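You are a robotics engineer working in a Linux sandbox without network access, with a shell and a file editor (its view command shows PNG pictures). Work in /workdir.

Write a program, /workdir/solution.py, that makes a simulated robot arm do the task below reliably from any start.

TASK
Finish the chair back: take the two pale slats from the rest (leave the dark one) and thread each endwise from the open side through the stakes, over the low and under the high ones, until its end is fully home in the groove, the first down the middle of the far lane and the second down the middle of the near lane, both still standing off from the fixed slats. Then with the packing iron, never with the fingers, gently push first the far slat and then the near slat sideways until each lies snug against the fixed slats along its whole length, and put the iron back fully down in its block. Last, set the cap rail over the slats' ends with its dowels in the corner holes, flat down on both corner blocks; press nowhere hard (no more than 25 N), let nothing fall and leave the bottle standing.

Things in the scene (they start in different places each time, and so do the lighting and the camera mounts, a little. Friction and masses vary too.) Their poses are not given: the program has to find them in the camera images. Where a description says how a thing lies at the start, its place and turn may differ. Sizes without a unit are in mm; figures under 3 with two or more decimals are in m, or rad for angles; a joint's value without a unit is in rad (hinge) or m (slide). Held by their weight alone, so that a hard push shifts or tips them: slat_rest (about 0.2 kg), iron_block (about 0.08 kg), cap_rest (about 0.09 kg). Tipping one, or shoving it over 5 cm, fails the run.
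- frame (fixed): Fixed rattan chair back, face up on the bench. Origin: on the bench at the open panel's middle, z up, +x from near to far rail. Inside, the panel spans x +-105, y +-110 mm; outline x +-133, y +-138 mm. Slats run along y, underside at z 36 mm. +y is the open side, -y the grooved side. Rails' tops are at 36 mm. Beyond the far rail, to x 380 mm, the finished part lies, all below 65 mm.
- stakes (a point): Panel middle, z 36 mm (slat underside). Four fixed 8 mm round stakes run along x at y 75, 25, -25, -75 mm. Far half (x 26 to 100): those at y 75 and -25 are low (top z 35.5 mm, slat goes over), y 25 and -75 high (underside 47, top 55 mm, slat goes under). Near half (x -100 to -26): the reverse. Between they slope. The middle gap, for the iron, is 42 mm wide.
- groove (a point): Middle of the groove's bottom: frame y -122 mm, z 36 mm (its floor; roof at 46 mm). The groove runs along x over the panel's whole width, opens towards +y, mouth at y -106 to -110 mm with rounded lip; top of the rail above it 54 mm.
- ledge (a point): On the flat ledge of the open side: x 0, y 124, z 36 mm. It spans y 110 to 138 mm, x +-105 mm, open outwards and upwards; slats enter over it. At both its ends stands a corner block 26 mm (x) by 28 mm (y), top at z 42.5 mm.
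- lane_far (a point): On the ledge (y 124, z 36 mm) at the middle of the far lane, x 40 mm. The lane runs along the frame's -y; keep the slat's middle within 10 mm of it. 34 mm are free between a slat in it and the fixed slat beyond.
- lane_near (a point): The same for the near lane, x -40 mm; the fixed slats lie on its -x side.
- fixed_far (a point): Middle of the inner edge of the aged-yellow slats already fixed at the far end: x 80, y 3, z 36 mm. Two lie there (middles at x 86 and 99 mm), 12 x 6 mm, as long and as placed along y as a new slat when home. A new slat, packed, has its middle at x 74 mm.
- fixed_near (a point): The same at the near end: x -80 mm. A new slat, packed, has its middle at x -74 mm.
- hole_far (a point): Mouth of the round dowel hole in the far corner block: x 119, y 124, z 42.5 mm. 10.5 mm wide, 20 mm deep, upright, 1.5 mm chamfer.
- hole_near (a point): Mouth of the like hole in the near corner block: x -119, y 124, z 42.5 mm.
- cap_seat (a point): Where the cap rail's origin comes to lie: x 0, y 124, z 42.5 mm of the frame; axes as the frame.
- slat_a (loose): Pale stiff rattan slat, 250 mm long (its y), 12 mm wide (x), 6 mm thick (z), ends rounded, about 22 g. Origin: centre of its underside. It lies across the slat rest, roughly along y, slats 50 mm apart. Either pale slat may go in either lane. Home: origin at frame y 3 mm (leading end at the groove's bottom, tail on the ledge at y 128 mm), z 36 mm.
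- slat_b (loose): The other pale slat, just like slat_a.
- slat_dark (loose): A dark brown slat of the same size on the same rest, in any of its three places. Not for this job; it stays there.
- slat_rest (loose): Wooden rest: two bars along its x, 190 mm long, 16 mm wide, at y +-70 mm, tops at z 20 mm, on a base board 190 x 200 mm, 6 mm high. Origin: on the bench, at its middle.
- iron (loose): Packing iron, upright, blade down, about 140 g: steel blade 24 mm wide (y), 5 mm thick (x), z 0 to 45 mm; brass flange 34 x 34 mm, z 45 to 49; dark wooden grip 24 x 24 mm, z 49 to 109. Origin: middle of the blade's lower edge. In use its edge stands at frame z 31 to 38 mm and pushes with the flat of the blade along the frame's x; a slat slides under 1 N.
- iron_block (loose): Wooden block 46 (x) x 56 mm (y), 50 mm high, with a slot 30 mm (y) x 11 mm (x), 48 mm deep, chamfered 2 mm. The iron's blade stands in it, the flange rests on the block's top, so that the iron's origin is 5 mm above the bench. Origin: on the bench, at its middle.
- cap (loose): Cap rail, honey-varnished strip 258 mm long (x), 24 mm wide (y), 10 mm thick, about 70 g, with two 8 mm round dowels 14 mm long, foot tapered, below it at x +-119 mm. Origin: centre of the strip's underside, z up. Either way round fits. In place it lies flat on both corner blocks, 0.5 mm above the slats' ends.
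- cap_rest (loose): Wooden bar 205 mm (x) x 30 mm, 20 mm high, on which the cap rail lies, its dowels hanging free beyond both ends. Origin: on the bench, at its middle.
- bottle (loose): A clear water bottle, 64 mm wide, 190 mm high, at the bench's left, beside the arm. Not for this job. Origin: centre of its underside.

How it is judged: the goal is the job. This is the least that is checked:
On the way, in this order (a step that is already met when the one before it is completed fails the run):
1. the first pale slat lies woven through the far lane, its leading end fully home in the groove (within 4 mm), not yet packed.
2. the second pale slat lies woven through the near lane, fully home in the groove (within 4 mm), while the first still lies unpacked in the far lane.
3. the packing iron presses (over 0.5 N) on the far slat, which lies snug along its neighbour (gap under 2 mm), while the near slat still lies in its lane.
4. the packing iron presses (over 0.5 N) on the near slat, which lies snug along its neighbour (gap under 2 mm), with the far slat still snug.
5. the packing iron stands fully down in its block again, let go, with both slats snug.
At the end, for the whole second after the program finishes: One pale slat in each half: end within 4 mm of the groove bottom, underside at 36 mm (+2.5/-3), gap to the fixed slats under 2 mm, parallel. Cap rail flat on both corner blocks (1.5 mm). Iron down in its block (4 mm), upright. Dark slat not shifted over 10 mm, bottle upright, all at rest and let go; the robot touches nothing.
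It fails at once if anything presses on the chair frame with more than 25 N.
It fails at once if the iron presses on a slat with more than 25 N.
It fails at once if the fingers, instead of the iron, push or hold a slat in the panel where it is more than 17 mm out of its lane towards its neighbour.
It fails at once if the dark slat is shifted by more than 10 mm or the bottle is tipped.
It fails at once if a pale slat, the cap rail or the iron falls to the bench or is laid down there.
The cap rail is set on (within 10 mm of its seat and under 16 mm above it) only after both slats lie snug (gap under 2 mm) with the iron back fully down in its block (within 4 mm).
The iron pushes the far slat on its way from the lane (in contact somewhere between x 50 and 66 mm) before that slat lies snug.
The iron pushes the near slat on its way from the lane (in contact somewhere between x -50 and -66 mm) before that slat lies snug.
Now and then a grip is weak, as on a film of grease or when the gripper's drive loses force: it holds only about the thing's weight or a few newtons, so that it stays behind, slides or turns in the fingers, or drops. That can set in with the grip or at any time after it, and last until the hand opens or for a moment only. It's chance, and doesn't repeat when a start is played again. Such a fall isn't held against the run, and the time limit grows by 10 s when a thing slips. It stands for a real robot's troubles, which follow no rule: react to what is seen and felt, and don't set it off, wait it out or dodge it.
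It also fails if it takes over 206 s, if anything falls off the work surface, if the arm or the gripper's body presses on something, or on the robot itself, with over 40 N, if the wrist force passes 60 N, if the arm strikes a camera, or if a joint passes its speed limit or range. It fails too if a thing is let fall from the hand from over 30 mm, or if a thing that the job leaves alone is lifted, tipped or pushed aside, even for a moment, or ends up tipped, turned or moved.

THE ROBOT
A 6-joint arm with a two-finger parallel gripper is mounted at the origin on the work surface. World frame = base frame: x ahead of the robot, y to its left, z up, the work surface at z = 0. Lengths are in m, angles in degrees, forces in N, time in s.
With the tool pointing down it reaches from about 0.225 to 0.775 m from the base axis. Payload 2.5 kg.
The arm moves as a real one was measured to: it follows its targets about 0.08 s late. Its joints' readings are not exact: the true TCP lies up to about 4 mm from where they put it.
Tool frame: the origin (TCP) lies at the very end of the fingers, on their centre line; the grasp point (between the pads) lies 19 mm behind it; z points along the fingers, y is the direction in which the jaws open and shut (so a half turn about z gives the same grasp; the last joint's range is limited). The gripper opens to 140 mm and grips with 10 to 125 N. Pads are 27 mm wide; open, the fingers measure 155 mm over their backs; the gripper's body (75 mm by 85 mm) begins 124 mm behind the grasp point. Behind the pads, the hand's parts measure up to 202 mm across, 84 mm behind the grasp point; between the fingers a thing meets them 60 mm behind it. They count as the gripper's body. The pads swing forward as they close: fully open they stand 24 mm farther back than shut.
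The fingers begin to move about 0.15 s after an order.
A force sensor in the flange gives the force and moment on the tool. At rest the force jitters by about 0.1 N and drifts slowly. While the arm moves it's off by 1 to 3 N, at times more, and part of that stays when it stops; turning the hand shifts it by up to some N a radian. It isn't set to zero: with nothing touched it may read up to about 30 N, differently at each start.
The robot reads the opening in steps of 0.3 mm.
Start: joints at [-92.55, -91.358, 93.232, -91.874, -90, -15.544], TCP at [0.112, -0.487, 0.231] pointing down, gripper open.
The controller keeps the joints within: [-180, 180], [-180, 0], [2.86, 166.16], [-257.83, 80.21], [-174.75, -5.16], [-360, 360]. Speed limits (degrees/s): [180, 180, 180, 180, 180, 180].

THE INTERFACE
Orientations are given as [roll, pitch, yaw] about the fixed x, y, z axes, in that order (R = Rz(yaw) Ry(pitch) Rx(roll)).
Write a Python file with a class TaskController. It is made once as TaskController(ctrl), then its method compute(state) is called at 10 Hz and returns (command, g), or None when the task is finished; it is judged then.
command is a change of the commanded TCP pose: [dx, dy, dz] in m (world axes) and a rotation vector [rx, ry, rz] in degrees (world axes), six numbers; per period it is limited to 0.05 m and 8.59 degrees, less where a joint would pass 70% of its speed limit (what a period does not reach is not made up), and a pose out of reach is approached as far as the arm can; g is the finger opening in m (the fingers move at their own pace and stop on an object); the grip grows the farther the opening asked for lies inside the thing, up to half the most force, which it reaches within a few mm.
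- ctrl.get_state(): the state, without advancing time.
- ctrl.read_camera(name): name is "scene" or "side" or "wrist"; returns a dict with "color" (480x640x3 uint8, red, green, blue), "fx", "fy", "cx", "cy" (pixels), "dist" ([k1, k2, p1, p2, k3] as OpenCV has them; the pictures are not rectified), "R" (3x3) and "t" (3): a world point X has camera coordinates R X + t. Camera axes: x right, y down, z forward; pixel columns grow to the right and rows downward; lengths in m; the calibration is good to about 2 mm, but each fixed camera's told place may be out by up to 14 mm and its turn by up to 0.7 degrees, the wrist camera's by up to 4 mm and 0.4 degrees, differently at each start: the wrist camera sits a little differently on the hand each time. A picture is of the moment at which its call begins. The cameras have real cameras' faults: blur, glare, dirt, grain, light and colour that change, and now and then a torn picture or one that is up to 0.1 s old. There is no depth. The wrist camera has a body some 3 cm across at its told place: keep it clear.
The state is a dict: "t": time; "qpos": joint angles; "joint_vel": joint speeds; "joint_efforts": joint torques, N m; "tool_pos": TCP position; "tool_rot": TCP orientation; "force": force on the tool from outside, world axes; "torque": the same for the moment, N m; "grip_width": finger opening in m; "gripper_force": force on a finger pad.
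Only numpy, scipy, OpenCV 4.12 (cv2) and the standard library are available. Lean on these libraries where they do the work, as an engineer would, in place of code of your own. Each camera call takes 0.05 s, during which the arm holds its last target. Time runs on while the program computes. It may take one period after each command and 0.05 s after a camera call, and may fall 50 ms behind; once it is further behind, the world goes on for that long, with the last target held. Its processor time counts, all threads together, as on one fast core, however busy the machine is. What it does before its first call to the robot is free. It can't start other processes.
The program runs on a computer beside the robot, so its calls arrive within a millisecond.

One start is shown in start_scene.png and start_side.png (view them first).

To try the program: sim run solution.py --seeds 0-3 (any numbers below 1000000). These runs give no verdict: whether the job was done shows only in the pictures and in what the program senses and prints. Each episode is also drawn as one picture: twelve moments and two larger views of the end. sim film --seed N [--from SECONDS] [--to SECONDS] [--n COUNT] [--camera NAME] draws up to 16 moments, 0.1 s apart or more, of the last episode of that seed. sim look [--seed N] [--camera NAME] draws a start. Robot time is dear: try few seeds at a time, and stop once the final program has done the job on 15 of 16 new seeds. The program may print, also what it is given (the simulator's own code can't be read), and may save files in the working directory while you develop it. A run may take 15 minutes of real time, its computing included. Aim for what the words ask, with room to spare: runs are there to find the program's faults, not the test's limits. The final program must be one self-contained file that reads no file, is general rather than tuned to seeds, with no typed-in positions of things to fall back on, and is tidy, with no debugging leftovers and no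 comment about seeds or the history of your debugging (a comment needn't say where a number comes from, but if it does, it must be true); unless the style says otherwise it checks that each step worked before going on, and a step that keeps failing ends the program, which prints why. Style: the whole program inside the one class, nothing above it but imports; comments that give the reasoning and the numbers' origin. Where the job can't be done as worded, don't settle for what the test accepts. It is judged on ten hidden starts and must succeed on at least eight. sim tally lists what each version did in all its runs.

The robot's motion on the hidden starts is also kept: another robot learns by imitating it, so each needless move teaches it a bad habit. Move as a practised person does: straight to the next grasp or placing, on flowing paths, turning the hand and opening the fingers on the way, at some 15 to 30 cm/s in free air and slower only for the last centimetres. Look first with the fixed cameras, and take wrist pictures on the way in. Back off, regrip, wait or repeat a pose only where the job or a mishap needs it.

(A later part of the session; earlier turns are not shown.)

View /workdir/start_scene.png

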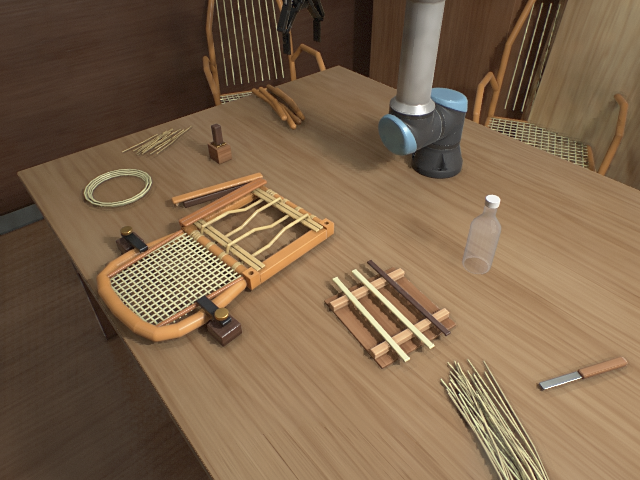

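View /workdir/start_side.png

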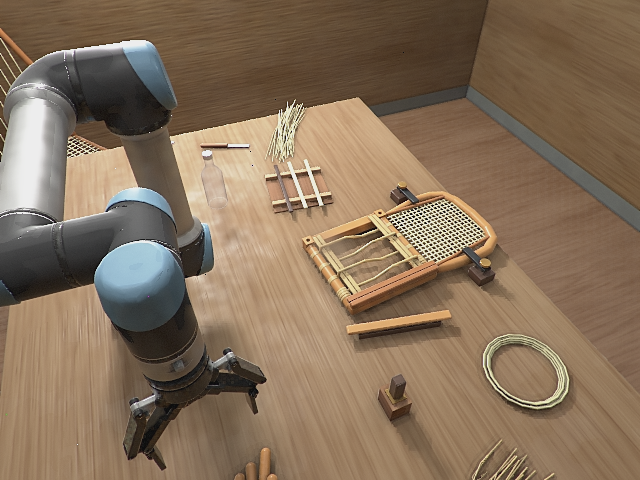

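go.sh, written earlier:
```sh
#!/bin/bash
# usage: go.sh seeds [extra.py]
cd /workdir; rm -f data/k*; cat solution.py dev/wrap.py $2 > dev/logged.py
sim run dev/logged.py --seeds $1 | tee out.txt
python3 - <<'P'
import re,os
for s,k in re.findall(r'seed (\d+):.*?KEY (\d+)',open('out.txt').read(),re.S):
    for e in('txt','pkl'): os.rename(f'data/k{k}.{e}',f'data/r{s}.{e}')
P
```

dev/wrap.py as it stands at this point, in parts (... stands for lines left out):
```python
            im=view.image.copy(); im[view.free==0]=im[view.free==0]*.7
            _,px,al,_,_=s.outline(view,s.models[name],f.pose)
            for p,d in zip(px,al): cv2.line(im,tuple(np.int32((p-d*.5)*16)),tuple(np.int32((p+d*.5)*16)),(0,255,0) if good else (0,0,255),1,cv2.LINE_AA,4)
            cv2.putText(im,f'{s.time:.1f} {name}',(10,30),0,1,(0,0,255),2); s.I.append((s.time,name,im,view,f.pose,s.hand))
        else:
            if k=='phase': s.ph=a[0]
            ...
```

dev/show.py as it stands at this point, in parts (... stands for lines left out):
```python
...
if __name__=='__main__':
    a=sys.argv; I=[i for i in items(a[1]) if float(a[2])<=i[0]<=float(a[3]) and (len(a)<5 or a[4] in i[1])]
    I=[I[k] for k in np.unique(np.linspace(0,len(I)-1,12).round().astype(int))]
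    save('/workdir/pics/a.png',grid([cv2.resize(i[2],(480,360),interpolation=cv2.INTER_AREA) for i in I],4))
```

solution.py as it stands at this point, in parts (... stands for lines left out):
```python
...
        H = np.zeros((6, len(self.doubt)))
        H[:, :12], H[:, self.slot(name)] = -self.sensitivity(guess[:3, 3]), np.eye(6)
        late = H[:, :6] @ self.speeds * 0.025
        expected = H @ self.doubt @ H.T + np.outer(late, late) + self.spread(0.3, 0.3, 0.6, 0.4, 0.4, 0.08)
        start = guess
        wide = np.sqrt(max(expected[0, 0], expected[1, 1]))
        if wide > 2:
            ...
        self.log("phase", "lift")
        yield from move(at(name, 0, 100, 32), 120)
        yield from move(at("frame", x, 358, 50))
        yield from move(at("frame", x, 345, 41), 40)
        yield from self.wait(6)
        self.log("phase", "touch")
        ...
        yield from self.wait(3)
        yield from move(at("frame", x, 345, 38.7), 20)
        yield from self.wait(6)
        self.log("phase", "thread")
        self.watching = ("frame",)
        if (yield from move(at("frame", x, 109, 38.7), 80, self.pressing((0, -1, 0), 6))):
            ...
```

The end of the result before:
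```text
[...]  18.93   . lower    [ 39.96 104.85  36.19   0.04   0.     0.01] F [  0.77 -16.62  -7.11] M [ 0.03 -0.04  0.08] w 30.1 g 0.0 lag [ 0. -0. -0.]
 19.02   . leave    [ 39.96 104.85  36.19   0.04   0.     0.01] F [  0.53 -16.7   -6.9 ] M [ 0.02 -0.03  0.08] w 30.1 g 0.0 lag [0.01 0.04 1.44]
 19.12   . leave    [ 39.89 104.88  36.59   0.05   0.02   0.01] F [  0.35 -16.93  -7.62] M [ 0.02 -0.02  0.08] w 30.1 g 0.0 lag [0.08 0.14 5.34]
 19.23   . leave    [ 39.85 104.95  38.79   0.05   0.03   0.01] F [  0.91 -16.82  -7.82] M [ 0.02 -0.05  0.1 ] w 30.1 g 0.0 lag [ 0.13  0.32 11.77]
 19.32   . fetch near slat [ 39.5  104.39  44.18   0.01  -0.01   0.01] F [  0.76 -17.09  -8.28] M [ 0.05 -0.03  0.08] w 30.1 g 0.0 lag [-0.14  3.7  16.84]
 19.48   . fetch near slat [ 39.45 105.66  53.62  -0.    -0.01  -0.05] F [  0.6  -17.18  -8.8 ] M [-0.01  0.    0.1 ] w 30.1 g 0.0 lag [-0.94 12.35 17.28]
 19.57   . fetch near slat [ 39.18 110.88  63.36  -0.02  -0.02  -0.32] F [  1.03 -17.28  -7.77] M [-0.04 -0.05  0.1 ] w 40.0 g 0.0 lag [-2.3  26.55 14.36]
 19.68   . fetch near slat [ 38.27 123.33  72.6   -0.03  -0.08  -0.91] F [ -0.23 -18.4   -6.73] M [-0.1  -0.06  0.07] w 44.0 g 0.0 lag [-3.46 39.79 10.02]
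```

```bash
cd /workdir/dev; python3 - <<'E'
s=open('wrap.py').read()
s=s.replace("s.I.append((s.time,name,im,view,f.pose,s.hand))","s.I.append((s.time,name,cv2.imencode('.jpg',im)[1],(cv2.imencode('.jpg',view.image,[1,97,cv2.IMWRITE_JPEG_SAMPLING_FACTOR,cv2.IMWRITE_JPEG_SAMPLING_FACTOR_444])[1],cv2.imencode('.png',view.free)[1],view.P,view.eye,view.focal),f.pose,s.hand))")
open('wrap.py','w').write(s)
s=open('show.py').read()
s=s.replace("cv2.resize(i[2],","cv2.resize(cv2.imdecode(i[2],1),")
open('show.py','w').write(s)
s=open('tail.py').read()
a=s.index('        yield from move(at("frame", x, 345, 41), 40)');b=s.index('        self.log("phase", "thread")')
s=s[:a]+'        yield from move(at("frame", x, 330, 38.7), 100)\n'+s[b:]
s=s.replace('''        expected = H @ self.doubt @ H.T + np.outer(late, late) + self.spread(0.3, 0.3, 0.6, 0.4, 0.4, 0.08)
''','''        points = self.visible(view, self.models[name], guess)[0]
        if len(points) < 18:
            return False
        about = np.eye(6)
        about[:3, 3:] = np.cross(np.radians(np.eye(3)), guess[:3, 3] - points.mean(0)).T
        expected = H @ self.doubt @ H.T + np.outer(late, late) + about @ self.spread(0.3, 0.3, 0.8, 1.5, 1.5, 0.1) @ about.T
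''')
s+='''
    def visible(self, view, model, pose):
        pieces = self.outline(view, model, pose)
        column, row = np.clip(np.rint(pieces[1]), 0, np.array(view.free.shape[::-1]) - 1).astype(int).T
        return [part[view.free[row, column] > 0] for part in pieces]
'''
open('tail.py','w').write(s)
E
cat head.py tail.py > ../solution.py; time ./go.sh 1-2; grep -v '  \. ' ../data/r1.txt|cut -c1-150
```

```text
seed 1: ran (57.42 s, 0.42 s of it while the program computed)
  peaks (forces smoothed over 0.04 s; joint_speed as a share of its limit): {'wrist_N': 9.03, 'joint_speed': 0.45}
  printed:
    KEY 731358
    offsets [ 0.01  0.36 -0.12 -0.34 -0.05  1.79] mount [-2.   -2.04  0.43 -0.28  0.09 -0.17]
seed 2: ran (54.76 s, 0.41 s of it while the program computed)
  peaks (forces smoothed over 0.04 s; joint_speed as a share of its limit): {'wrist_N': 11.5, 'joint_speed': 0.4}
  printed:
    KEY 554816
    offsets [ 0.14  0.4  -0.18 -0.34  0.08  1.68] mount [ 1.36 -2.86  2.27 -0.11 -0.02  0.05]
seed 1 drawn, picture: /workdir/pics/film_30_1.png
seed 2 drawn, picture: /workdir/pics/film_30_2.png
2 run
  0.00 survey 0.62 0.6 0.49 [0.83 0.24 0.83]
  0.00 obs fingers ok  sup 1.00 n 50 sur 0.0 shift [ 1.59  2.06 -0.77 -0.04 -0.11  0.19] pose [ 114.03 -485.14  230.42   13.18]
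  2.67 obs frame ok  sup 1.00 n 38 sur 2.8 shift [-6.33 12.34  1.42 -0.73  0.08  1.77] pose [554.56 -89.81   1.42   7.27]
  2.82 phase fetch far slat
  3.02 obs frame ok  sup 1.00 n 49 sur 1.9 shift [-2.62 -7.03 -0.78 -0.55 -0.2  -0.03] pose [ 553.   -100.73   -0.74    5.6 ]
  3.37 obs frame ok  sup 0.81 n 69 sur 3.0 shift [-2.3  -4.94 -0.76  0.11 -0.08  0.17] pose [ 553.22 -100.93   -0.73    5.68]
  3.72 obs frame ok  sup 0.73 n 49 sur 1.6 shift [-0.17 -3.35  0.02  0.41  0.23  0.04] pose [ 553.49 -102.74    0.04    5.64]
  4.07 obs frame ok  sup 0.79 n 31 sur 1.0 shift [ 0.62 -2.51  2.33 -0.96 -0.97  0.12] pose [ 554.52 -102.92    2.37    5.56]
  4.07 obs far slat BAD sup 0.94 n 15 sur 0.3 shift [-4.13  3.93 -0.07 -0.01  0.01 -0.08] pose [613.14 317.21  19.93 -11.58]
  4.42 obs far slat ok  sup 1.00 n 23 sur 0.3 shift [-3.92  5.19 -0.09  0.02 -0.02 -0.06] pose [613.35 318.47  19.91 -11.55]
  4.77 obs far slat ok  sup 1.00 n 33 sur 0.6 shift [ 0.83  1.38  0.36  0.21 -0.08 -0.17] pose [614.18 318.33  20.35 -11.7 ]
  5.12 obs far slat ok  sup 1.00 n 36 sur 0.6 shift [ 0.15  1.38 -1.06 -0.35  0.06  0.1 ] pose [614.72 320.25  18.94 -11.65]
  5.47 obs far slat ok  sup 0.93 n 28 sur 2.2 shift [-0.32 -2.76 -0.09  0.65  0.   -0.05] pose [614.16 315.95  19.91 -11.74]
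  6.12 phase grip
  6.72 phase lift
  7.92 phase thread
  9.32 obs frame ok  sup 0.95 n 18 sur 6.3 shift [-0.99 -3.04  1.67  0.08  0.1  -0.04] pose [ 553.14 -104.87    1.76    5.3 ]
  9.67 obs frame ok  sup 0.88 n 28 sur 2.4 shift [-0.2  -1.82  2.38 -0.55  0.3  -0.05] pose [ 553.38 -104.72    2.53    5.33]
 10.02 obs frame ok  sup 0.79 n 33 sur 2.0 shift [-0.11 -0.96  0.93 -0.05  0.59 -0.04] pose [ 553.93 -103.91    1.09    5.36]
 10.37 obs frame ok  sup 0.84 n 42 sur 1.7 shift [-0.11 -0.23 -1.27  0.94  0.69  0.02] pose [ 554.71 -103.11   -1.1     5.46]
 10.72 obs frame ok  sup 0.84 n 46 sur 1.5 shift [-0.04 -0.68  0.5   0.11  0.52  0.06] pose [ 555.32 -103.67    0.68    5.52]
 11.07 obs frame ok  sup 0.80 n 53 sur 1.7 shift [-0.05 -0.55  0.74  0.07  0.52  0.04] pose [ 555.69 -103.62    0.93    5.52]
 11.62 phase home
 13.22 phase lower
 15.02 phase leave
 15.32 phase fetch near slat
 15.32 obs frame ok  sup 0.86 n 55 sur 1.2 shift [-0.1  -0.1   0.65  0.26 -0.38 -0.02] pose [ 556.08 -103.25    0.85    5.49]
 15.67 obs frame ok  sup 0.58 n 45 sur 15.9 shift [ 0.33  1.52  0.72  1.08 -1.76  0.15] pose [ 555.73 -101.82    0.92    5.6 ]
 16.02 obs frame ok  sup 0.64 n 32 sur 3.2 shift [-0.    0.62  2.78 -1.21 -1.41 -0.18] pose [ 554.91 -102.67    2.96    5.3 ]
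 17.07 obs near slat ok  sup 1.00 n 35 sur 1.2 shift [-3.26  8.3  -0.73 -0.05 -0.02 -1.12] pose [518.38 335.22  19.27 -11.62]
 17.42 obs near slat ok  sup 0.97 n 33 sur 2.6 shift [-0.77 -0.25 -0.05 -0.49  0.03 -0.  ] pose [517.75 332.65  19.94 -11.56]
 17.77 obs near slat ok  sup 0.96 n 27 sur 0.6 shift [-0.17 -0.05 -1.48  0.11 -0.11  0.  ] pose [517.65 333.22  18.37 -11.53]
 18.32 phase grip
 18.92 phase lift
 20.22 phase thread
 21.97 obs frame BAD sup 0.78 n 14 sur 0.4 shift [ 0.48 -0.43  2.42 -0.34 -0.76 -0.  ] pose [ 555.58 -103.42    2.78    5.53]
 22.32 obs frame ok  sup 0.76 n 22 sur 0.9 shift [ 0.46 -0.03  1.35  0.14 -0.76 -0.02] pose [ 555.56 -103.03    1.71    5.51]
 22.67 obs frame ok  sup 0.76 n 26 sur 1.2 shift [ 0.51  0.03  0.74  0.41 -0.95 -0.08] pose [ 555.53 -102.88    1.11    5.45]
 23.02 obs frame ok  sup 0.74 n 31 sur 1.4 shift [ 0.47  0.04  0.98  0.27 -0.7  -0.06] pose [ 555.38 -102.86    1.35    5.46]
 23.37 obs frame ok  sup 0.72 n 36 sur 3.3 shift [ 0.25  0.08  1.44  0.28 -0.39  0.01] pose [ 554.95 -102.81    1.82    5.52]
 23.92 phase home
 25.52 phase lower
 27.22 phase leave
 27.52 phase fetch iron
 29.42 obs iron BAD sup 0.43 n 15 sur 12.1 shift [-35.88  23.13  -0.64   2.05   1.73  16.72] pose [ 414.44 -493.27    4.36    2.23]
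 29.77 obs iron ok  sup 0.59 n 20 sur 2.9 shift [-4.66 -7.95  0.02 -0.45 -2.27  4.22] pose [ 445.66 -524.35    5.02  -10.27]
 30.12 obs iron BAD sup 0.55 n 22 sur 3.4 shift [ 2.05  5.01 -1.55  1.28 -1.36  0.1 ] pose [ 445.21 -517.29    3.43  -10.11]
 30.47 obs iron ok  sup 0.62 n 25 sur 5.6 shift [ 0.83  5.63 -3.76  1.37 -0.4  -0.76] pose [ 443.98 -516.67    1.21  -10.97]
 31.02 phase grip
 31.72 phase lift
 34.32 phase push
 36.92 phase push
 40.72 phase return
 43.22 phase insert
 45.32 phase leave
 45.62 phase fetch cap
 46.32 obs cap ok  sup 0.75 n 24 sur 2.1 shift [-13.78  -0.65  -0.13  -0.47  -0.83   0.06] pose [ 508.54 -388.05   19.87    1.57]
 46.67 obs cap ok  sup 0.92 n 33 sur 1.1 shift [ 4.16  1.79 -0.45 -0.3   0.07 -1.66] pose [ 514.41 -385.64   19.56   -0.66]
 47.02 obs cap ok  sup 0.89 n 34 sur 3.1 shift [-1.82 -2.56 -0.32 -0.02  1.08  1.23] pose [ 510.9  -389.25   19.64    1.43]
 47.37 obs cap ok  sup 0.89 n 31 sur 5.9 shift [-1.65 -1.56  1.64 -0.16  0.87  1.32] pose [ 510.94 -388.86   21.6     1.6 ]
 47.72 obs cap ok  sup 0.97 n 34 sur 3.6 shift [-0.68 -1.17  0.85 -0.68 -0.36  0.4 ] pose [ 510.13 -389.73   20.9     1.73]
 48.37 phase grip
 48.97 phase lift
 50.02 obs frame ok  sup 0.92 n 22 sur 0.6 shift [-0.71  0.66  0.16 -0.12  1.12 -0.  ] pose [ 554.04 -102.48    0.67    5.53]
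 50.37 obs frame ok  sup 0.88 n 37 sur 1.7 shift [-1.07  0.78  0.5   0.08  1.73 -0.02] pose [ 553.8  -102.31    1.      5.53]
 50.72 obs frame ok  sup 0.92 n 65 sur 4.3 shift [-0.21 -0.42  1.77 -1.35  1.04 -0.14] pose [ 554.68 -103.69    2.3     5.38]
 51.07 obs frame ok  sup 0.71 n 45 sur 3.3 shift [-0.85  0.22  0.4  -0.55  0.96 -0.17] pose [ 554.46 -103.25    1.01    5.38]
 51.42 obs frame ok  sup 0.65 n 28 sur 4.8 shift [ 1.12  1.26  3.25  0.47 -2.09 -0.06] pose [ 556.48 -102.28    3.89    5.47]
 51.77 obs frame ok  sup 0.67 n 24 sur 0.7 shift [ 0.64  0.65  1.12  0.39 -1.06 -0.02] pose [ 556.09 -102.89    1.78    5.5 ]
 51.92 phase seat
 55.12 phase leave

real	1m6.689s
user	0m0.054s
sys	0m0.005s
```

View /workdir/pics/film_30_1.png

```bash
cd /workdir/dev; python3 show.py 1 29 52; grep '  \. ' ../data/r1.txt | awk '($1>30.9&&$1<32.3)||($1>35.7&&$1<37.2)||($1>39.6&&$1<40.9)||($1>43.3&&$1<45.5)||($1>48.2&&$1<49.4)||$1>52.3' | cut -c1-170
```

View /workdir/pics/a.png

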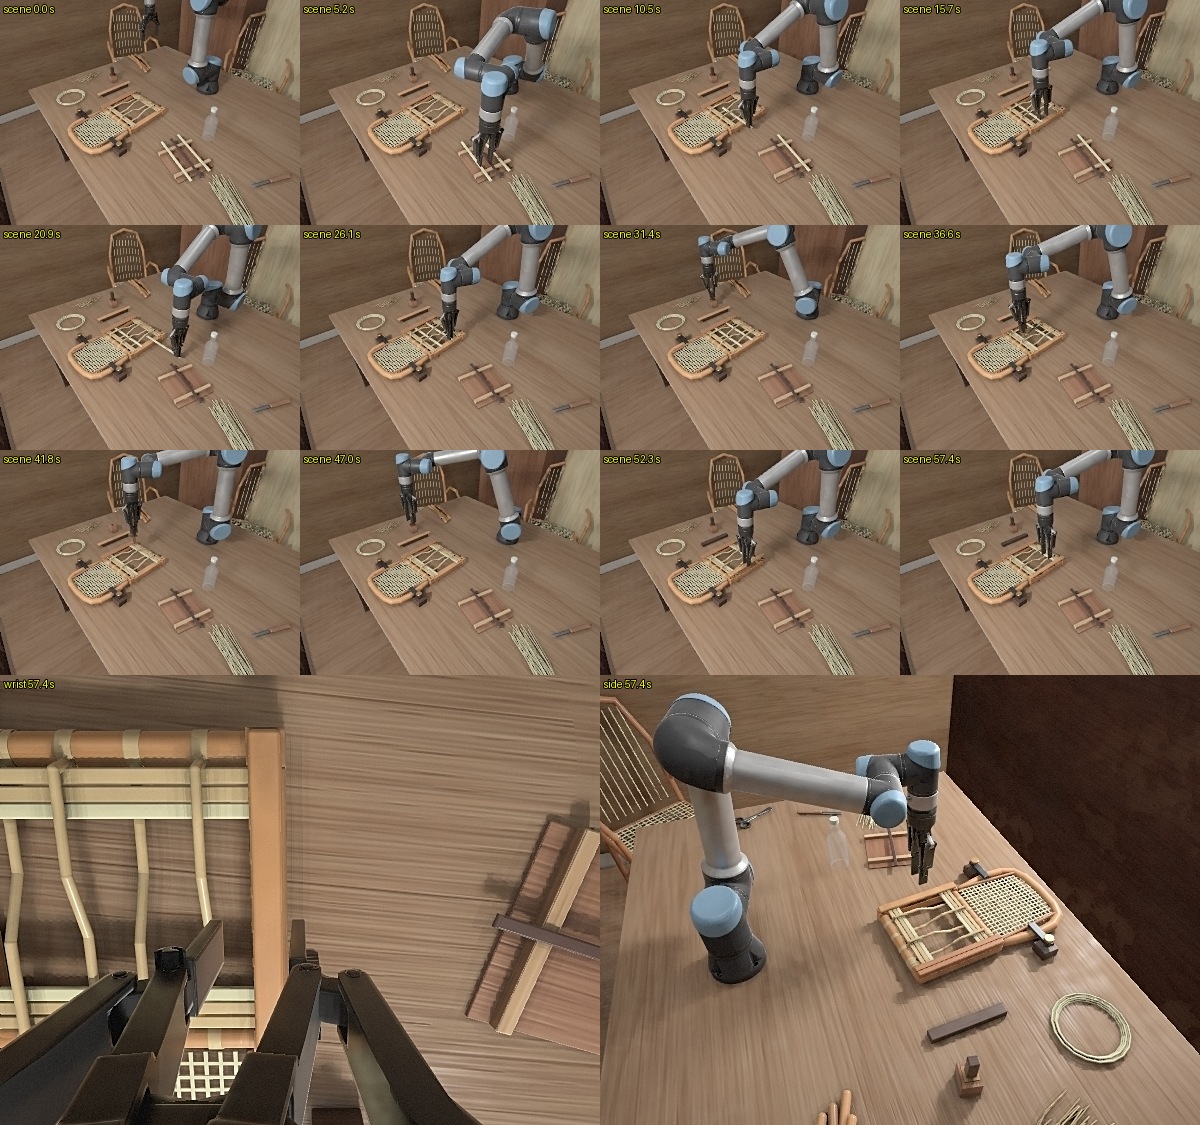

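```text
 30.92   . fetch iron [-150.09 -404.88   84.     -0.01    0.    -16.16] F [  0.03 -17.55  -7.65] M [ 0.   -0.04  0.15] w 60.1 g 0.0 lag [ 0.73  1.96 -8.58]
 31.02   . grip     [-149.68 -403.52   78.06    0.01    0.01  -16.46] F [ -0.61 -17.37  -7.86] M [ 0.01 -0.08  0.15] w 60.1 g 0.0 lag [ 0.48  1.09 -3.76]
 31.12   . grip     [-149.37 -402.72   75.2     0.01    0.01  -16.67] F [ -0.46 -16.96  -7.64] M [ 0.02 -0.07  0.14] w 60.1 g 0.0 lag [ 0.17  0.28 -0.9 ]
 31.22   . grip     [-149.24 -402.39   74.3     0.      0.    -16.76] F [ -0.57 -16.91  -7.12] M [ 0.   -0.05  0.12] w 50.2 g 0.0 lag [ 0.04 -0.07  0.  ]
 31.32   . grip     [-149.21 -402.44   74.29   -0.01   -0.01  -16.77] F [ -0.82 -16.13  -4.88] M [0.24 0.53 0.13] w 25.1 g 1.6 lag [ 0.   -0.04  0.01]
 31.42   . grip     [-149.16 -402.54   74.43   -0.02   -0.02  -16.77] F [ -0.38 -17.12  -6.2 ] M [-0.02 -0.1   0.14] w 22.3 g 61.3 lag [-0.04  0.06 -0.13]
 31.52   . grip     [-149.17 -402.55   74.43   -0.02   -0.02  -16.77] F [ -0.51 -17.22  -5.77] M [-0.   -0.09  0.15] w 22.3 g 61.3 lag [-0.04  0.07 -0.13]
 31.62   . grip     [-149.17 -402.55   74.42   -0.02   -0.02  -16.77] F [ -0.65 -16.99  -6.18] M [ 0.01 -0.09  0.14] w 22.3 g 61.3 lag [-0.04  0.07 -0.13]
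 31.72   . lift     [-149.17 -402.56   74.43   -0.02   -0.02  -16.77] F [ -0.71 -17.22  -6.14] M [ 0.01 -0.09  0.13] w 22.3 g 61.3 lag [-0.04  0.07  1.44]
 31.82   . lift     [-149.25 -402.37   74.68    0.01    0.01  -16.77] F [ -0.86 -17.06  -8.89] M [ 0.03 -0.06  0.15] w 22.3 g 60.9 lag [ 0.05 -0.12  5.91]
 31.92   . lift     [-149.31 -402.26   76.92    0.03    0.03  -16.77] F [ -0.29 -16.93  -9.81] M [ 0.03 -0.07  0.16] w 22.3 g 60.9 lag [ 0.11 -0.23 13.12]
 32.02   . lift     [-149.33 -402.23   82.81    0.04    0.04  -16.77] F [ -0.66 -17.04 -10.23] M [ 0.04 -0.07  0.15] w 22.3 g 60.9 lag [ 0.13 -0.27 19.82]
 32.12   . lift     [-149.28 -402.33   92.97    0.04    0.03  -16.77] F [ -0.35 -17.1  -10.49] M [ 0.02 -0.07  0.15] w 22.3 g 60.9 lag [ 0.09 -0.19 23.83]
 32.22   . lift     [-149.23 -402.44  105.92    0.03    0.02  -16.77] F [ -1.07 -17.36  -9.66] M [ 0.   -0.06  0.15] w 22.3 g 60.9 lag [ 0.05 -0.09 25.04]
 35.72   . push     [ 60.49   0.07 103.75   0.01   0.03   0.  ] F [  0.25 -16.51  -8.65] M [0.04 0.01 0.09] w 22.3 g 60.9 lag [ 1.73 -0.06  0.23]
 35.82   . push     [ 61.53   0.07 103.76   0.01   0.03   0.  ] F [  0.17 -16.68  -8.97] M [0.05 0.02 0.08] w 22.3 g 60.9 lag [ 1.36 -0.07  0.23]
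 35.92   . push     [ 62.26   0.06 103.77   0.01   0.03   0.  ] F [  0.12 -16.56  -8.86] M [0.05 0.03 0.07] w 22.3 g 60.9 lag [ 1.21 -0.06  0.22]
 36.02   . push     [ 62.9    0.06 103.79   0.01   0.03  -0.  ] F [  0.24 -16.59  -8.97] M [ 0.05 -0.01  0.09] w 22.3 g 60.9 lag [ 1.1  -0.06  0.21]
 36.12   . push     [ 63.47   0.06 103.79   0.01   0.03  -0.  ] F [ -0.05 -16.55  -8.97] M [0.05 0.01 0.08] w 22.3 g 60.9 lag [ 1.03 -0.06  0.2 ]
 36.22   . push     [ 64.     0.06 103.79   0.01   0.03   0.  ] F [  0.12 -16.47  -9.16] M [0.04 0.   0.08] w 22.3 g 60.9 lag [ 1.   -0.06  0.2 ]
 36.32   . push     [ 64.5    0.06 103.79   0.01   0.03  -0.  ] F [  0.16 -16.64  -9.2 ] M [0.04 0.   0.1 ] w 22.3 g 60.9 lag [ 1.   -0.06  0.2 ]
 36.42   . push     [ 64.99   0.07 103.79   0.01   0.03  -0.  ] F [  0.35 -16.84  -9.16] M [0.05 0.   0.08] w 22.3 g 60.9 lag [ 1.01 -0.07  0.21]
 36.52   . push     [ 65.29   0.04 103.76   0.01   0.06  -0.  ] F [ -2.05 -16.65  -8.08] M [0.05 0.98 0.08] w 22.3 g 61.1 lag [ 1.21 -0.04  0.24]
 36.62   . push     [ 65.55   0.03 103.71   0.01   0.09  -0.  ] F [ -4.26 -16.52  -6.79] M [0.09 1.79 0.07] w 22.3 g 61.2 lag [0. 0. 0.]
 36.72   . push     [ 65.51  -0.   103.61   0.01   0.13  -0.01] F [ -3.28 -16.82  -7.28] M [0.04 1.43 0.09] w 22.3 g 61.3 lag [0.04 0.03 0.1 ]
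 36.82   . push     [ 65.28  -0.01 103.52   0.02   0.14  -0.01] F [ -1.04 -17.    -8.46] M [-0.07  0.6   0.08] w 22.3 g 61.2 lag [0.27 0.04 0.19]
 36.92   . push     [ 65.26  -0.01 103.51   0.01   0.14  -0.01] F [ -1.22 -17.16  -8.29] M [-0.1   0.57  0.1 ] w 22.3 g 61.2 lag [-0.58  0.03  0.2 ]
 37.02   . push     [ 65.07   0.01 103.52   0.02   0.12  -0.01] F [  0.61 -16.96  -8.98] M [ 0.01 -0.05  0.1 ] w 22.3 g 61.2 lag [-2.99  0.01  0.2 ]
 37.12   . push     [ 63.81   0.08 103.52   0.02   0.11  -0.  ] F [  0.78 -16.63  -9.39] M [ 0.04 -0.08  0.09] w 22.3 g 61.2 lag [-6.92 -0.05  0.22]
 39.62   . push     [-63.09   0.07 103.9    0.01   0.01   0.  ] F [  1.55 -16.75  -8.89] M [ 0.05 -0.15  0.09] w 22.3 g 61.2 lag [-0.91 -0.07  0.1 ]
 39.72   . push     [-63.66   0.07 103.9    0.01   0.01   0.  ] F [  1.26 -16.41  -8.82] M [ 0.05 -0.13  0.07] w 22.3 g 61.2 lag [-0.84 -0.07  0.11]
 39.82   . push     [-64.18   0.07 103.89   0.01   0.01   0.  ] F [  1.03 -16.37  -8.91] M [ 0.05 -0.15  0.1 ] w 22.3 g 61.2 lag [-0.82 -0.07  0.11]
 39.92   . push     [-64.68   0.07 103.89   0.01   0.01   0.  ] F [  0.96 -16.43  -8.83] M [ 0.07 -0.15  0.09] w 22.3 g 61.2 lag [-0.82 -0.07  0.11]
 40.02   . push     [-65.18   0.07 103.89   0.01   0.01   0.  ] F [  1.17 -16.61  -9.25] M [ 0.06 -0.15  0.1 ] w 22.3 g 61.2 lag [-0.82 -0.07  0.11]
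 40.12   . push     [-65.68   0.07 103.89   0.01   0.01   0.  ] F [  1.04 -16.44  -8.84] M [ 0.06 -0.14  0.09] w 22.3 g 61.2 lag [-0.82 -0.07  0.11]
 40.22   . push     [-66.17   0.07 103.9    0.01   0.01   0.  ] F [  1.87 -16.42  -9.13] M [ 0.07 -0.41  0.11] w 22.3 g 61.2 lag [-0.84 -0.07  0.11]
 40.32   . push     [-66.43   0.08 103.96   0.01  -0.03   0.  ] F [  3.59 -16.55  -9.9 ] M [ 0.06 -1.17  0.11] w 22.3 g 61.2 lag [-1.07 -0.08  0.04]
 40.42   . push     [-66.69   0.1  104.04   0.01  -0.06   0.01] F [  5.37 -16.37 -10.62] M [ 0.06 -1.92  0.11] w 22.3 g 61.3 lag [-0.  0. -0.]
 40.52   . push     [-66.69   0.14 104.08   0.02  -0.09   0.01] F [  4.84 -16.47 -10.63] M [ 0.01 -1.67  0.11] w 22.3 g 61.3 lag [-0.01 -0.05 -0.04]
 40.62   . push     [-66.49   0.18 104.01   0.02  -0.09   0.01] F [  3.59 -16.54  -9.94] M [ 0.   -1.08  0.1 ] w 22.3 g 61.4 lag [-0.2  -0.09  0.02]
 40.72   . return   [-66.48   0.17 103.99   0.03  -0.09   0.01] F [  3.59 -16.47  -9.86] M [ 0.   -1.03  0.11] w 22.3 g 61.4 lag [ 0.44 -0.08  0.15]
 40.82   . return   [-66.34   0.17 104.01   0.03  -0.08   0.01] F [  2.37 -16.56  -9.54] M [ 0.02 -0.64  0.1 ] w 22.3 g 61.4 lag [ 2.25 -0.09  0.46]
 43.32   . insert   [-149.38 -402.23  136.97    0.01    0.01  -16.78] F [ -0.85 -17.19  -8.83] M [-0.06 -0.06  0.15] w 22.3 g 61.5 lag [  0.14  -0.21 -12.17]
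 43.42   . insert   [-149.34 -402.35  129.85    0.01    0.01  -16.78] F [ -0.6  -17.33  -8.72] M [ 0.01 -0.04  0.16] w 22.3 g 61.5 lag [  0.11  -0.08 -11.72]
 43.52   . insert   [-149.3  -402.3   122.93    0.01    0.01  -16.77] F [ -0.88 -16.97  -8.68] M [ 0.01 -0.06  0.16] w 22.3 g 61.5 lag [  0.08  -0.13 -11.21]
 43.62   . insert   [-149.29 -402.3   116.33    0.01    0.01  -16.77] F [ -0.68 -17.1   -8.57] M [ 0.02 -0.07  0.14] w 22.3 g 61.5 lag [  0.07  -0.14 -10.9 ]
 43.72   . insert   [-149.29 -402.3   109.96    0.01    0.01  -16.77] F [ -0.44 -17.1   -8.35] M [ 0.02 -0.06  0.15] w 22.3 g 61.5 lag [  0.07  -0.14 -10.8 ]
 43.82   . insert   [-149.28 -402.3   103.67    0.01    0.01  -16.77] F [  0.   -17.22  -8.5 ] M [ 0.02 -0.06  0.17] w 22.3 g 61.5 lag [  0.06  -0.14 -10.81]
 43.92   . insert   [-149.28 -402.3    97.38    0.01    0.01  -16.77] F [ -0.67 -17.44  -8.47] M [ 0.   -0.05  0.16] w 22.3 g 61.5 lag [  0.06  -0.14 -10.22]
 44.02   . insert   [-149.29 -402.29   91.26    0.01    0.01  -16.77] F [ -0.62 -16.87  -8.51] M [ 0.02 -0.06  0.16] w 22.3 g 61.5 lag [ 0.07 -0.16 -8.62]
 44.12   . insert   [-149.31 -402.26   85.87    0.02    0.02  -16.77] F [ -0.66 -17.11  -8.7 ] M [ 0.02 -0.06  0.15] w 22.3 g 61.5 lag [ 0.09 -0.18 -5.98]
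 44.22   . insert   [-149.31 -402.27   81.82    0.02    0.02  -16.77] F [ -0.55 -17.25  -8.88] M [ 0.03 -0.06  0.15] w 22.3 g 61.5 lag [ 0.09 -0.18 -3.53]
 44.32   . insert   [-149.31 -402.26   79.29    0.02    0.02  -16.77] F [ -0.5  -17.07  -9.16] M [ 0.01 -0.05  0.14] w 22.3 g 61.5 lag [ 0.1  -0.2  -1.94]
 44.42   . insert   [-149.29 -402.29   77.85    0.02    0.02  -16.77] F [ -0.69 -16.8   -8.8 ] M [ 0.01 -0.06  0.14] w 22.3 g 61.5 lag [ 0.08 -0.17 -1.37]
 44.52   . insert   [-149.28 -402.32   76.91    0.01    0.01  -16.77] F [ -0.53 -16.96  -8.72] M [ 0.01 -0.06  0.15] w 22.3 g 61.5 lag [ 0.07 -0.15 -1.15]
 44.62   . insert   [-149.27 -402.34   76.09    0.01    0.01  -16.77] F [ -0.5  -17.14  -8.83] M [ 0.03 -0.06  0.15] w 22.3 g 61.5 lag [ 0.06 -0.14 -0.96]
 44.72   . insert   [-149.26 -402.35   75.4     0.01    0.01  -16.77] F [ -0.59 -17.07  -9.23] M [ 0.   -0.06  0.14] w 22.3 g 61.5 lag [ 0.05 -0.13 -0.86]
 44.82   . insert   [-149.26 -402.35   74.78    0.01    0.01  -16.77] F [ -0.44 -17.39  -9.1 ] M [ 0.   -0.07  0.15] w 22.3 g 61.5 lag [ 0.06 -0.12 -0.82]
 44.92   . insert   [-149.2  -402.44   74.41   -0.01   -0.01  -16.77] F [ -1.12 -15.82  -3.94] M [0.5  0.1  0.15] w 22.3 g 62.0 lag [-0.  0. -0.]
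 45.02   . insert   [-149.17 -402.45   74.43   -0.02   -0.02  -16.77] F [ -0.98 -15.87  -4.45] M [0.48 0.1  0.15] w 22.3 g 62.1 lag [-0.04  0.01 -0.02]
 45.12   . insert   [-149.21 -402.41   74.41   -0.01   -0.    -16.77] F [ -0.49 -17.18  -7.2 ] M [ 0.   -0.09  0.16] w 32.2 g 0.0 lag [ 0.01 -0.03  0.  ]
 45.22   . insert   [-149.2  -402.44   74.41   -0.01   -0.01  -16.77] F [ -0.68 -17.28  -6.94] M [-0.   -0.05  0.15] w 49.9 g 0.0 lag [ 0. -0. -0.]
 45.32   . leave    [-149.21 -402.43   74.4    -0.01   -0.01  -16.77] F [ -0.63 -17.27  -7.13] M [-0.01 -0.07  0.15] w 49.9 g 0.0 lag [ 0.   -0.01  2.59]
 45.42   . leave    [-149.25 -402.35   75.12    0.01    0.01  -16.77] F [ -0.45 -17.4   -7.34] M [ 0.02 -0.05  0.16] w 49.9 g 0.0 lag [ 0.05 -0.1   9.64]
 48.27   . fetch cap [ -72.02 -280.24   27.7    -0.01   -0.    -93.98] F [ -5.48 -14.6   -7.07] M [-0.13 -0.08  0.26] w 40.0 g 0.0 lag [-0.29 -0.45 -4.89]
 48.37   . grip     [ -72.28 -280.45   24.28   -0.01    0.    -93.88] F [ -5.37 -13.91  -7.25] M [-0.11 -0.06  0.25] w 40.0 g 0.0 lag [-0.08 -0.3  -2.11]
 48.47   . grip     [ -72.39 -280.62   22.65   -0.01   -0.    -93.82] F [ -5.44 -14.21  -6.88] M [-0.1  -0.06  0.24] w 40.0 g 0.0 lag [ 0.04 -0.14 -0.48]
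 48.57   . grip     [ -72.39 -280.71   22.16   -0.     -0.01  -93.8 ] F [ -5.48 -14.49  -7.03] M [-0.12 -0.1   0.25] w 30.1 g 0.0 lag [ 0.06 -0.06  0.01]
 48.67   . grip     [ -72.29 -280.88   22.4     0.01   -0.04  -93.8 ] F [ -6.44 -13.73  -4.38] M [0.01 0.12 0.25] w 21.4 g 38.1 lag [-0.03  0.1  -0.22]
 48.77   . grip     [ -72.29 -280.88   22.4     0.01   -0.04  -93.79] F [ -6.29 -13.59  -4.31] M [0.05 0.14 0.25] w 21.4 g 38.1 lag [-0.03  0.1  -0.22]
 48.87   . grip     [ -72.28 -280.88   22.4     0.01   -0.03  -93.79] F [ -6.2  -13.54  -4.25] M [0.06 0.14 0.26] w 21.4 g 38.1 lag [-0.03  0.1  -0.23]
 48.97   . lift     [ -72.29 -280.88   22.4     0.01   -0.03  -93.79] F [ -6.29 -13.72  -4.46] M [0.05 0.16 0.25] w 21.4 g 38.1 lag [-0.03  0.1   1.88]
 49.07   . lift     [ -72.38 -280.7    22.8    -0.01   -0.    -93.79] F [ -5.44 -14.55  -8.08] M [-0.13 -0.09  0.25] w 21.4 g 37.9 lag [ 0.07 -0.07  7.79]
 49.17   . lift     [ -72.46 -280.6    25.88   -0.03    0.02  -93.8 ] F [ -5.41 -14.43  -8.69] M [-0.12 -0.09  0.25] w 21.4 g 37.9 lag [ 0.15 -0.19 17.33]
 49.27   . lift     [ -72.48 -280.56   33.77   -0.04    0.04  -93.8 ] F [ -5.52 -14.36  -9.07] M [-0.13 -0.09  0.25] w 21.4 g 37.9 lag [ 0.19 -0.24 26.26]
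 49.37   . lift     [ -72.38 -280.69   47.32   -0.04    0.03  -93.79] F [ -5.6  -14.39  -9.18] M [-0.12 -0.09  0.25] w 21.4 g 37.9 lag [ 0.11 -0.14 31.65]
 52.32   . seat     [ -0.17 124.05  62.07  -0.02   0.01 -90.  ] F [ -5.3  -14.69  -7.96] M [-0.12 -0.07  0.26] w 21.4 g 37.9 lag [ 0.15 -0.04 -1.99]
 52.42   . seat     [ -0.14 124.04  60.72  -0.02   0.01 -90.  ] F [ -5.35 -14.49  -7.65] M [-0.12 -0.08  0.26] w 21.4 g 37.9 lag [ 0.12 -0.03 -1.49]
 52.52   . seat     [ -0.1  124.03  59.8   -0.01   0.   -90.  ] F [ -5.38 -14.56  -7.59] M [-0.12 -0.1   0.24] w 21.4 g 37.9 lag [ 0.09 -0.03 -1.39]
 52.62   . seat     [ -0.09 124.03  58.95  -0.01   0.   -90.  ] F [ -5.33 -14.69  -7.62] M [-0.12 -0.1   0.26] w 21.4 g 37.9 lag [ 0.08 -0.02 -1.33]
 52.72   . seat     [ -0.07 124.02  58.15  -0.01   0.   -90.  ] F [ -5.54 -14.29  -7.49] M [-0.11 -0.09  0.26] w 21.4 g 37.9 lag [ 0.07 -0.02 -1.32]
 52.82   . seat     [ -0.07 124.02  57.35  -0.01   0.   -90.  ] F [ -5.4  -14.51  -7.79] M [-0.11 -0.07  0.26] w 21.4 g 37.9 lag [ 0.07 -0.02 -1.31]
 52.92   . seat     [ -0.07 124.02  56.56  -0.01   0.   -90.  ] F [ -5.54 -14.28  -7.85] M [-0.1  -0.07  0.25] w 21.4 g 37.9 lag [ 0.07 -0.02 -1.31]
 53.02   . seat     [ -0.07 124.02  55.77  -0.01   0.   -90.  ] F [ -5.45 -14.37  -7.62] M [-0.1  -0.08  0.25] w 21.4 g 37.9 lag [ 0.06 -0.02 -1.32]
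 53.12   . seat     [ -0.07 124.02  54.98  -0.01   0.   -90.  ] F [ -5.5  -14.41  -7.85] M [-0.1  -0.09  0.25] w 21.4 g 37.9 lag [ 0.06 -0.02 -1.32]
 53.22   . seat     [ -0.07 124.02  54.19  -0.01   0.   -90.  ] F [ -5.39 -14.43  -7.75] M [-0.11 -0.08  0.27] w 21.4 g 37.9 lag [ 0.07 -0.02 -1.32]
 53.32   . seat     [ -0.07 124.02  53.4   -0.01   0.   -90.  ] F [ -5.6  -14.61  -7.41] M [-0.1  -0.09  0.25] w 21.4 g 37.9 lag [ 0.06 -0.02 -1.32]
 53.42   . seat     [ -0.07 124.02  52.61  -0.01   0.   -90.  ] F [ -5.73 -14.46  -7.52] M [-0.12 -0.08  0.25] w 21.4 g 37.9 lag [ 0.06 -0.02 -1.32]
 53.52   . seat     [ -0.07 124.02  51.82  -0.01   0.   -90.  ] F [ -5.71 -14.43  -7.86] M [-0.11 -0.08  0.27] w 21.4 g 37.9 lag [ 0.06 -0.02 -1.32]
 53.62   . seat     [ -0.07 124.03  51.02  -0.01   0.   -90.  ] F [ -5.42 -14.58  -7.85] M [-0.12 -0.08  0.27] w 21.4 g 37.9 lag [ 0.06 -0.02 -1.32]
 53.72   . seat     [ -0.07 124.02  50.23  -0.01   0.   -90.  ] F [ -5.48 -14.42  -7.74] M [-0.12 -0.09  0.25] w 21.4 g 37.9 lag [ 0.06 -0.02 -1.32]
 53.82   . seat     [ -0.07 124.02  49.44  -0.01   0.   -90.  ] F [ -5.45 -14.52  -7.73] M [-0.11 -0.09  0.27] w 21.4 g 37.9 lag [ 0.06 -0.02 -1.32]
 53.92   . seat     [ -0.07 124.03  48.65  -0.01   0.   -90.  ] F [ -5.47 -14.9   -7.67] M [-0.1  -0.08  0.26] w 21.4 g 37.9 lag [ 0.06 -0.02 -1.32]
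 54.02   . seat     [ -0.07 124.02  47.85  -0.01   0.   -90.  ] F [ -5.41 -14.55  -7.73] M [-0.11 -0.09  0.27] w 21.4 g 37.9 lag [ 0.07 -0.02 -1.32]
 54.12   . seat     [ -0.07 124.02  47.06  -0.01   0.   -90.  ] F [ -5.51 -14.84  -7.96] M [-0.12 -0.08  0.26] w 21.4 g 37.9 lag [ 0.07 -0.02 -1.31]
 54.22   . seat     [ -0.07 124.03  46.27  -0.01   0.   -90.  ] F [ -5.44 -14.25  -7.85] M [-0.1  -0.1   0.26] w 21.4 g 37.9 lag [ 0.07 -0.03 -1.31]
 54.32   . seat     [ -0.07 124.02  45.48  -0.01   0.   -90.  ] F [ -5.31 -14.58  -7.66] M [-0.11 -0.08  0.26] w 21.4 g 37.9 lag [ 0.06 -0.02 -1.32]
 54.42   . seat     [ -0.06 124.01  44.7   -0.01   0.   -90.  ] F [ -7.38 -14.03  -0.82] M [0.06 0.66 0.26] w 21.4 g 38.5 lag [0. 0. 0.]
 54.52   . seat     [ -0.05 124.01  44.7    0.01  -0.01 -90.  ] F [ -8.26 -13.73  -2.05] M [0.07 0.82 0.25] w 21.4 g 38.4 lag [-0.02  0.01  0.  ]
 54.62   . seat     [ -0.07 124.02  44.76  -0.    -0.   -90.  ] F [ -6.31 -14.63  -6.19] M [-0.08  0.1   0.26] w 21.4 g 38.1 lag [ 0.01 -0.   -0.05]
 54.72   . seat     [ -0.07 124.01  44.75  -0.01   0.   -90.  ] F [ -6.12 -14.44  -5.92] M [-0.07  0.13  0.27] w 21.4 g 38.1 lag [ 0.01  0.   -0.05]
 54.82   . seat     [ -0.07 124.01  44.76  -0.01   0.   -90.  ] F [ -6.09 -14.45  -6.12] M [-0.08  0.12  0.28] w 21.4 g 38.1 lag [ 0.    0.   -0.05]
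 54.92   . seat     [ -0.07 124.02  44.72  -0.01   0.   -90.  ] F [ -5.62 -14.74  -7.07] M [-0.11 -0.09  0.26] w 31.3 g 0.0 lag [ 0.01 -0.01 -0.01]
 55.02   . seat     [ -0.07 124.01  44.71  -0.01   0.   -90.  ] F [ -5.46 -14.58  -7.02] M [-0.11 -0.08  0.27] w 40.0 g 0.0 lag [ 0. -0. -0.]
 55.12   . leave    [ -0.07 124.01  44.7   -0.01   0.   -90.  ] F [ -5.55 -14.56  -7.12] M [-0.12 -0.1   0.26] w 40.0 g 0.0 lag [ 0.   -0.    1.68]
 55.22   . leave    [ -0.14 124.04  45.18  -0.02   0.01 -90.  ] F [ -5.6  -14.44  -7.31] M [-0.1  -0.09  0.25] w 40.0 g 0.0 lag [ 0.08 -0.03  6.21]
 55.32   . leave    [ -0.19 124.05  47.74  -0.04   0.01 -90.  ] F [ -5.11 -14.51  -7.76] M [-0.12 -0.1   0.25] w 40.0 g 0.0 lag [ 0.15 -0.04 13.7 ]
 55.42   . leave    [ -0.22 124.05  54.05  -0.05   0.02 -90.  ] F [ -5.28 -14.94  -7.34] M [-0.11 -0.1   0.26] w 40.0 g 0.0 lag [ 0.21 -0.05 20.78]
 55.52   . leave    [ -0.08 124.01  64.83  -0.04   0.01 -90.  ] F [ -5.42 -14.69  -7.95] M [-0.11 -0.09  0.26] w 40.0 g 0.0 lag [ 0.12 -0.02 25.06]
 55.62   . leave    [  0.08 123.97  78.59  -0.03   0.01 -90.  ] F [ -5.35 -14.47  -7.28] M [-0.12 -0.1   0.26] w 40.0 g 0.0 lag [-0.01  0.01 24.7 ]
 55.72   . leave    [  0.26 123.92  93.13   0.    -0.   -90.  ] F [ -5.44 -14.61  -8.07] M [-0.12 -0.11  0.27] w 40.0 g 0.0 lag [-0.16  0.05 20.2 ]
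 55.82   . leave    [  0.36 123.89 105.67   0.02  -0.01 -90.  ] F [ -4.96 -15.    -7.54] M [-0.13 -0.1   0.26] w 40.0 g 0.0 lag [-0.25  0.07 12.68]
 55.92   . leave    [  0.39 123.88 114.42   0.04  -0.01 -90.  ] F [ -5.45 -13.99  -7.2 ] M [-0.11 -0.09  0.27] w 40.0 g 0.0 lag [-0.3   0.09  5.6 ]
 56.02   . leave    [  0.31 123.91 118.69   0.03  -0.01 -90.  ] F [ -5.24 -14.73  -7.02] M [-0.12 -0.1   0.25] w 40.0 g 0.0 lag [-0.24  0.07  1.33]
 56.12   . leave    [  0.19 123.95 119.99   0.02  -0.01 -90.  ] F [ -5.21 -14.41  -7.56] M [-0.13 -0.09  0.25] w 40.0 g 0.0 lag [-0.12  0.03  0.02]
```

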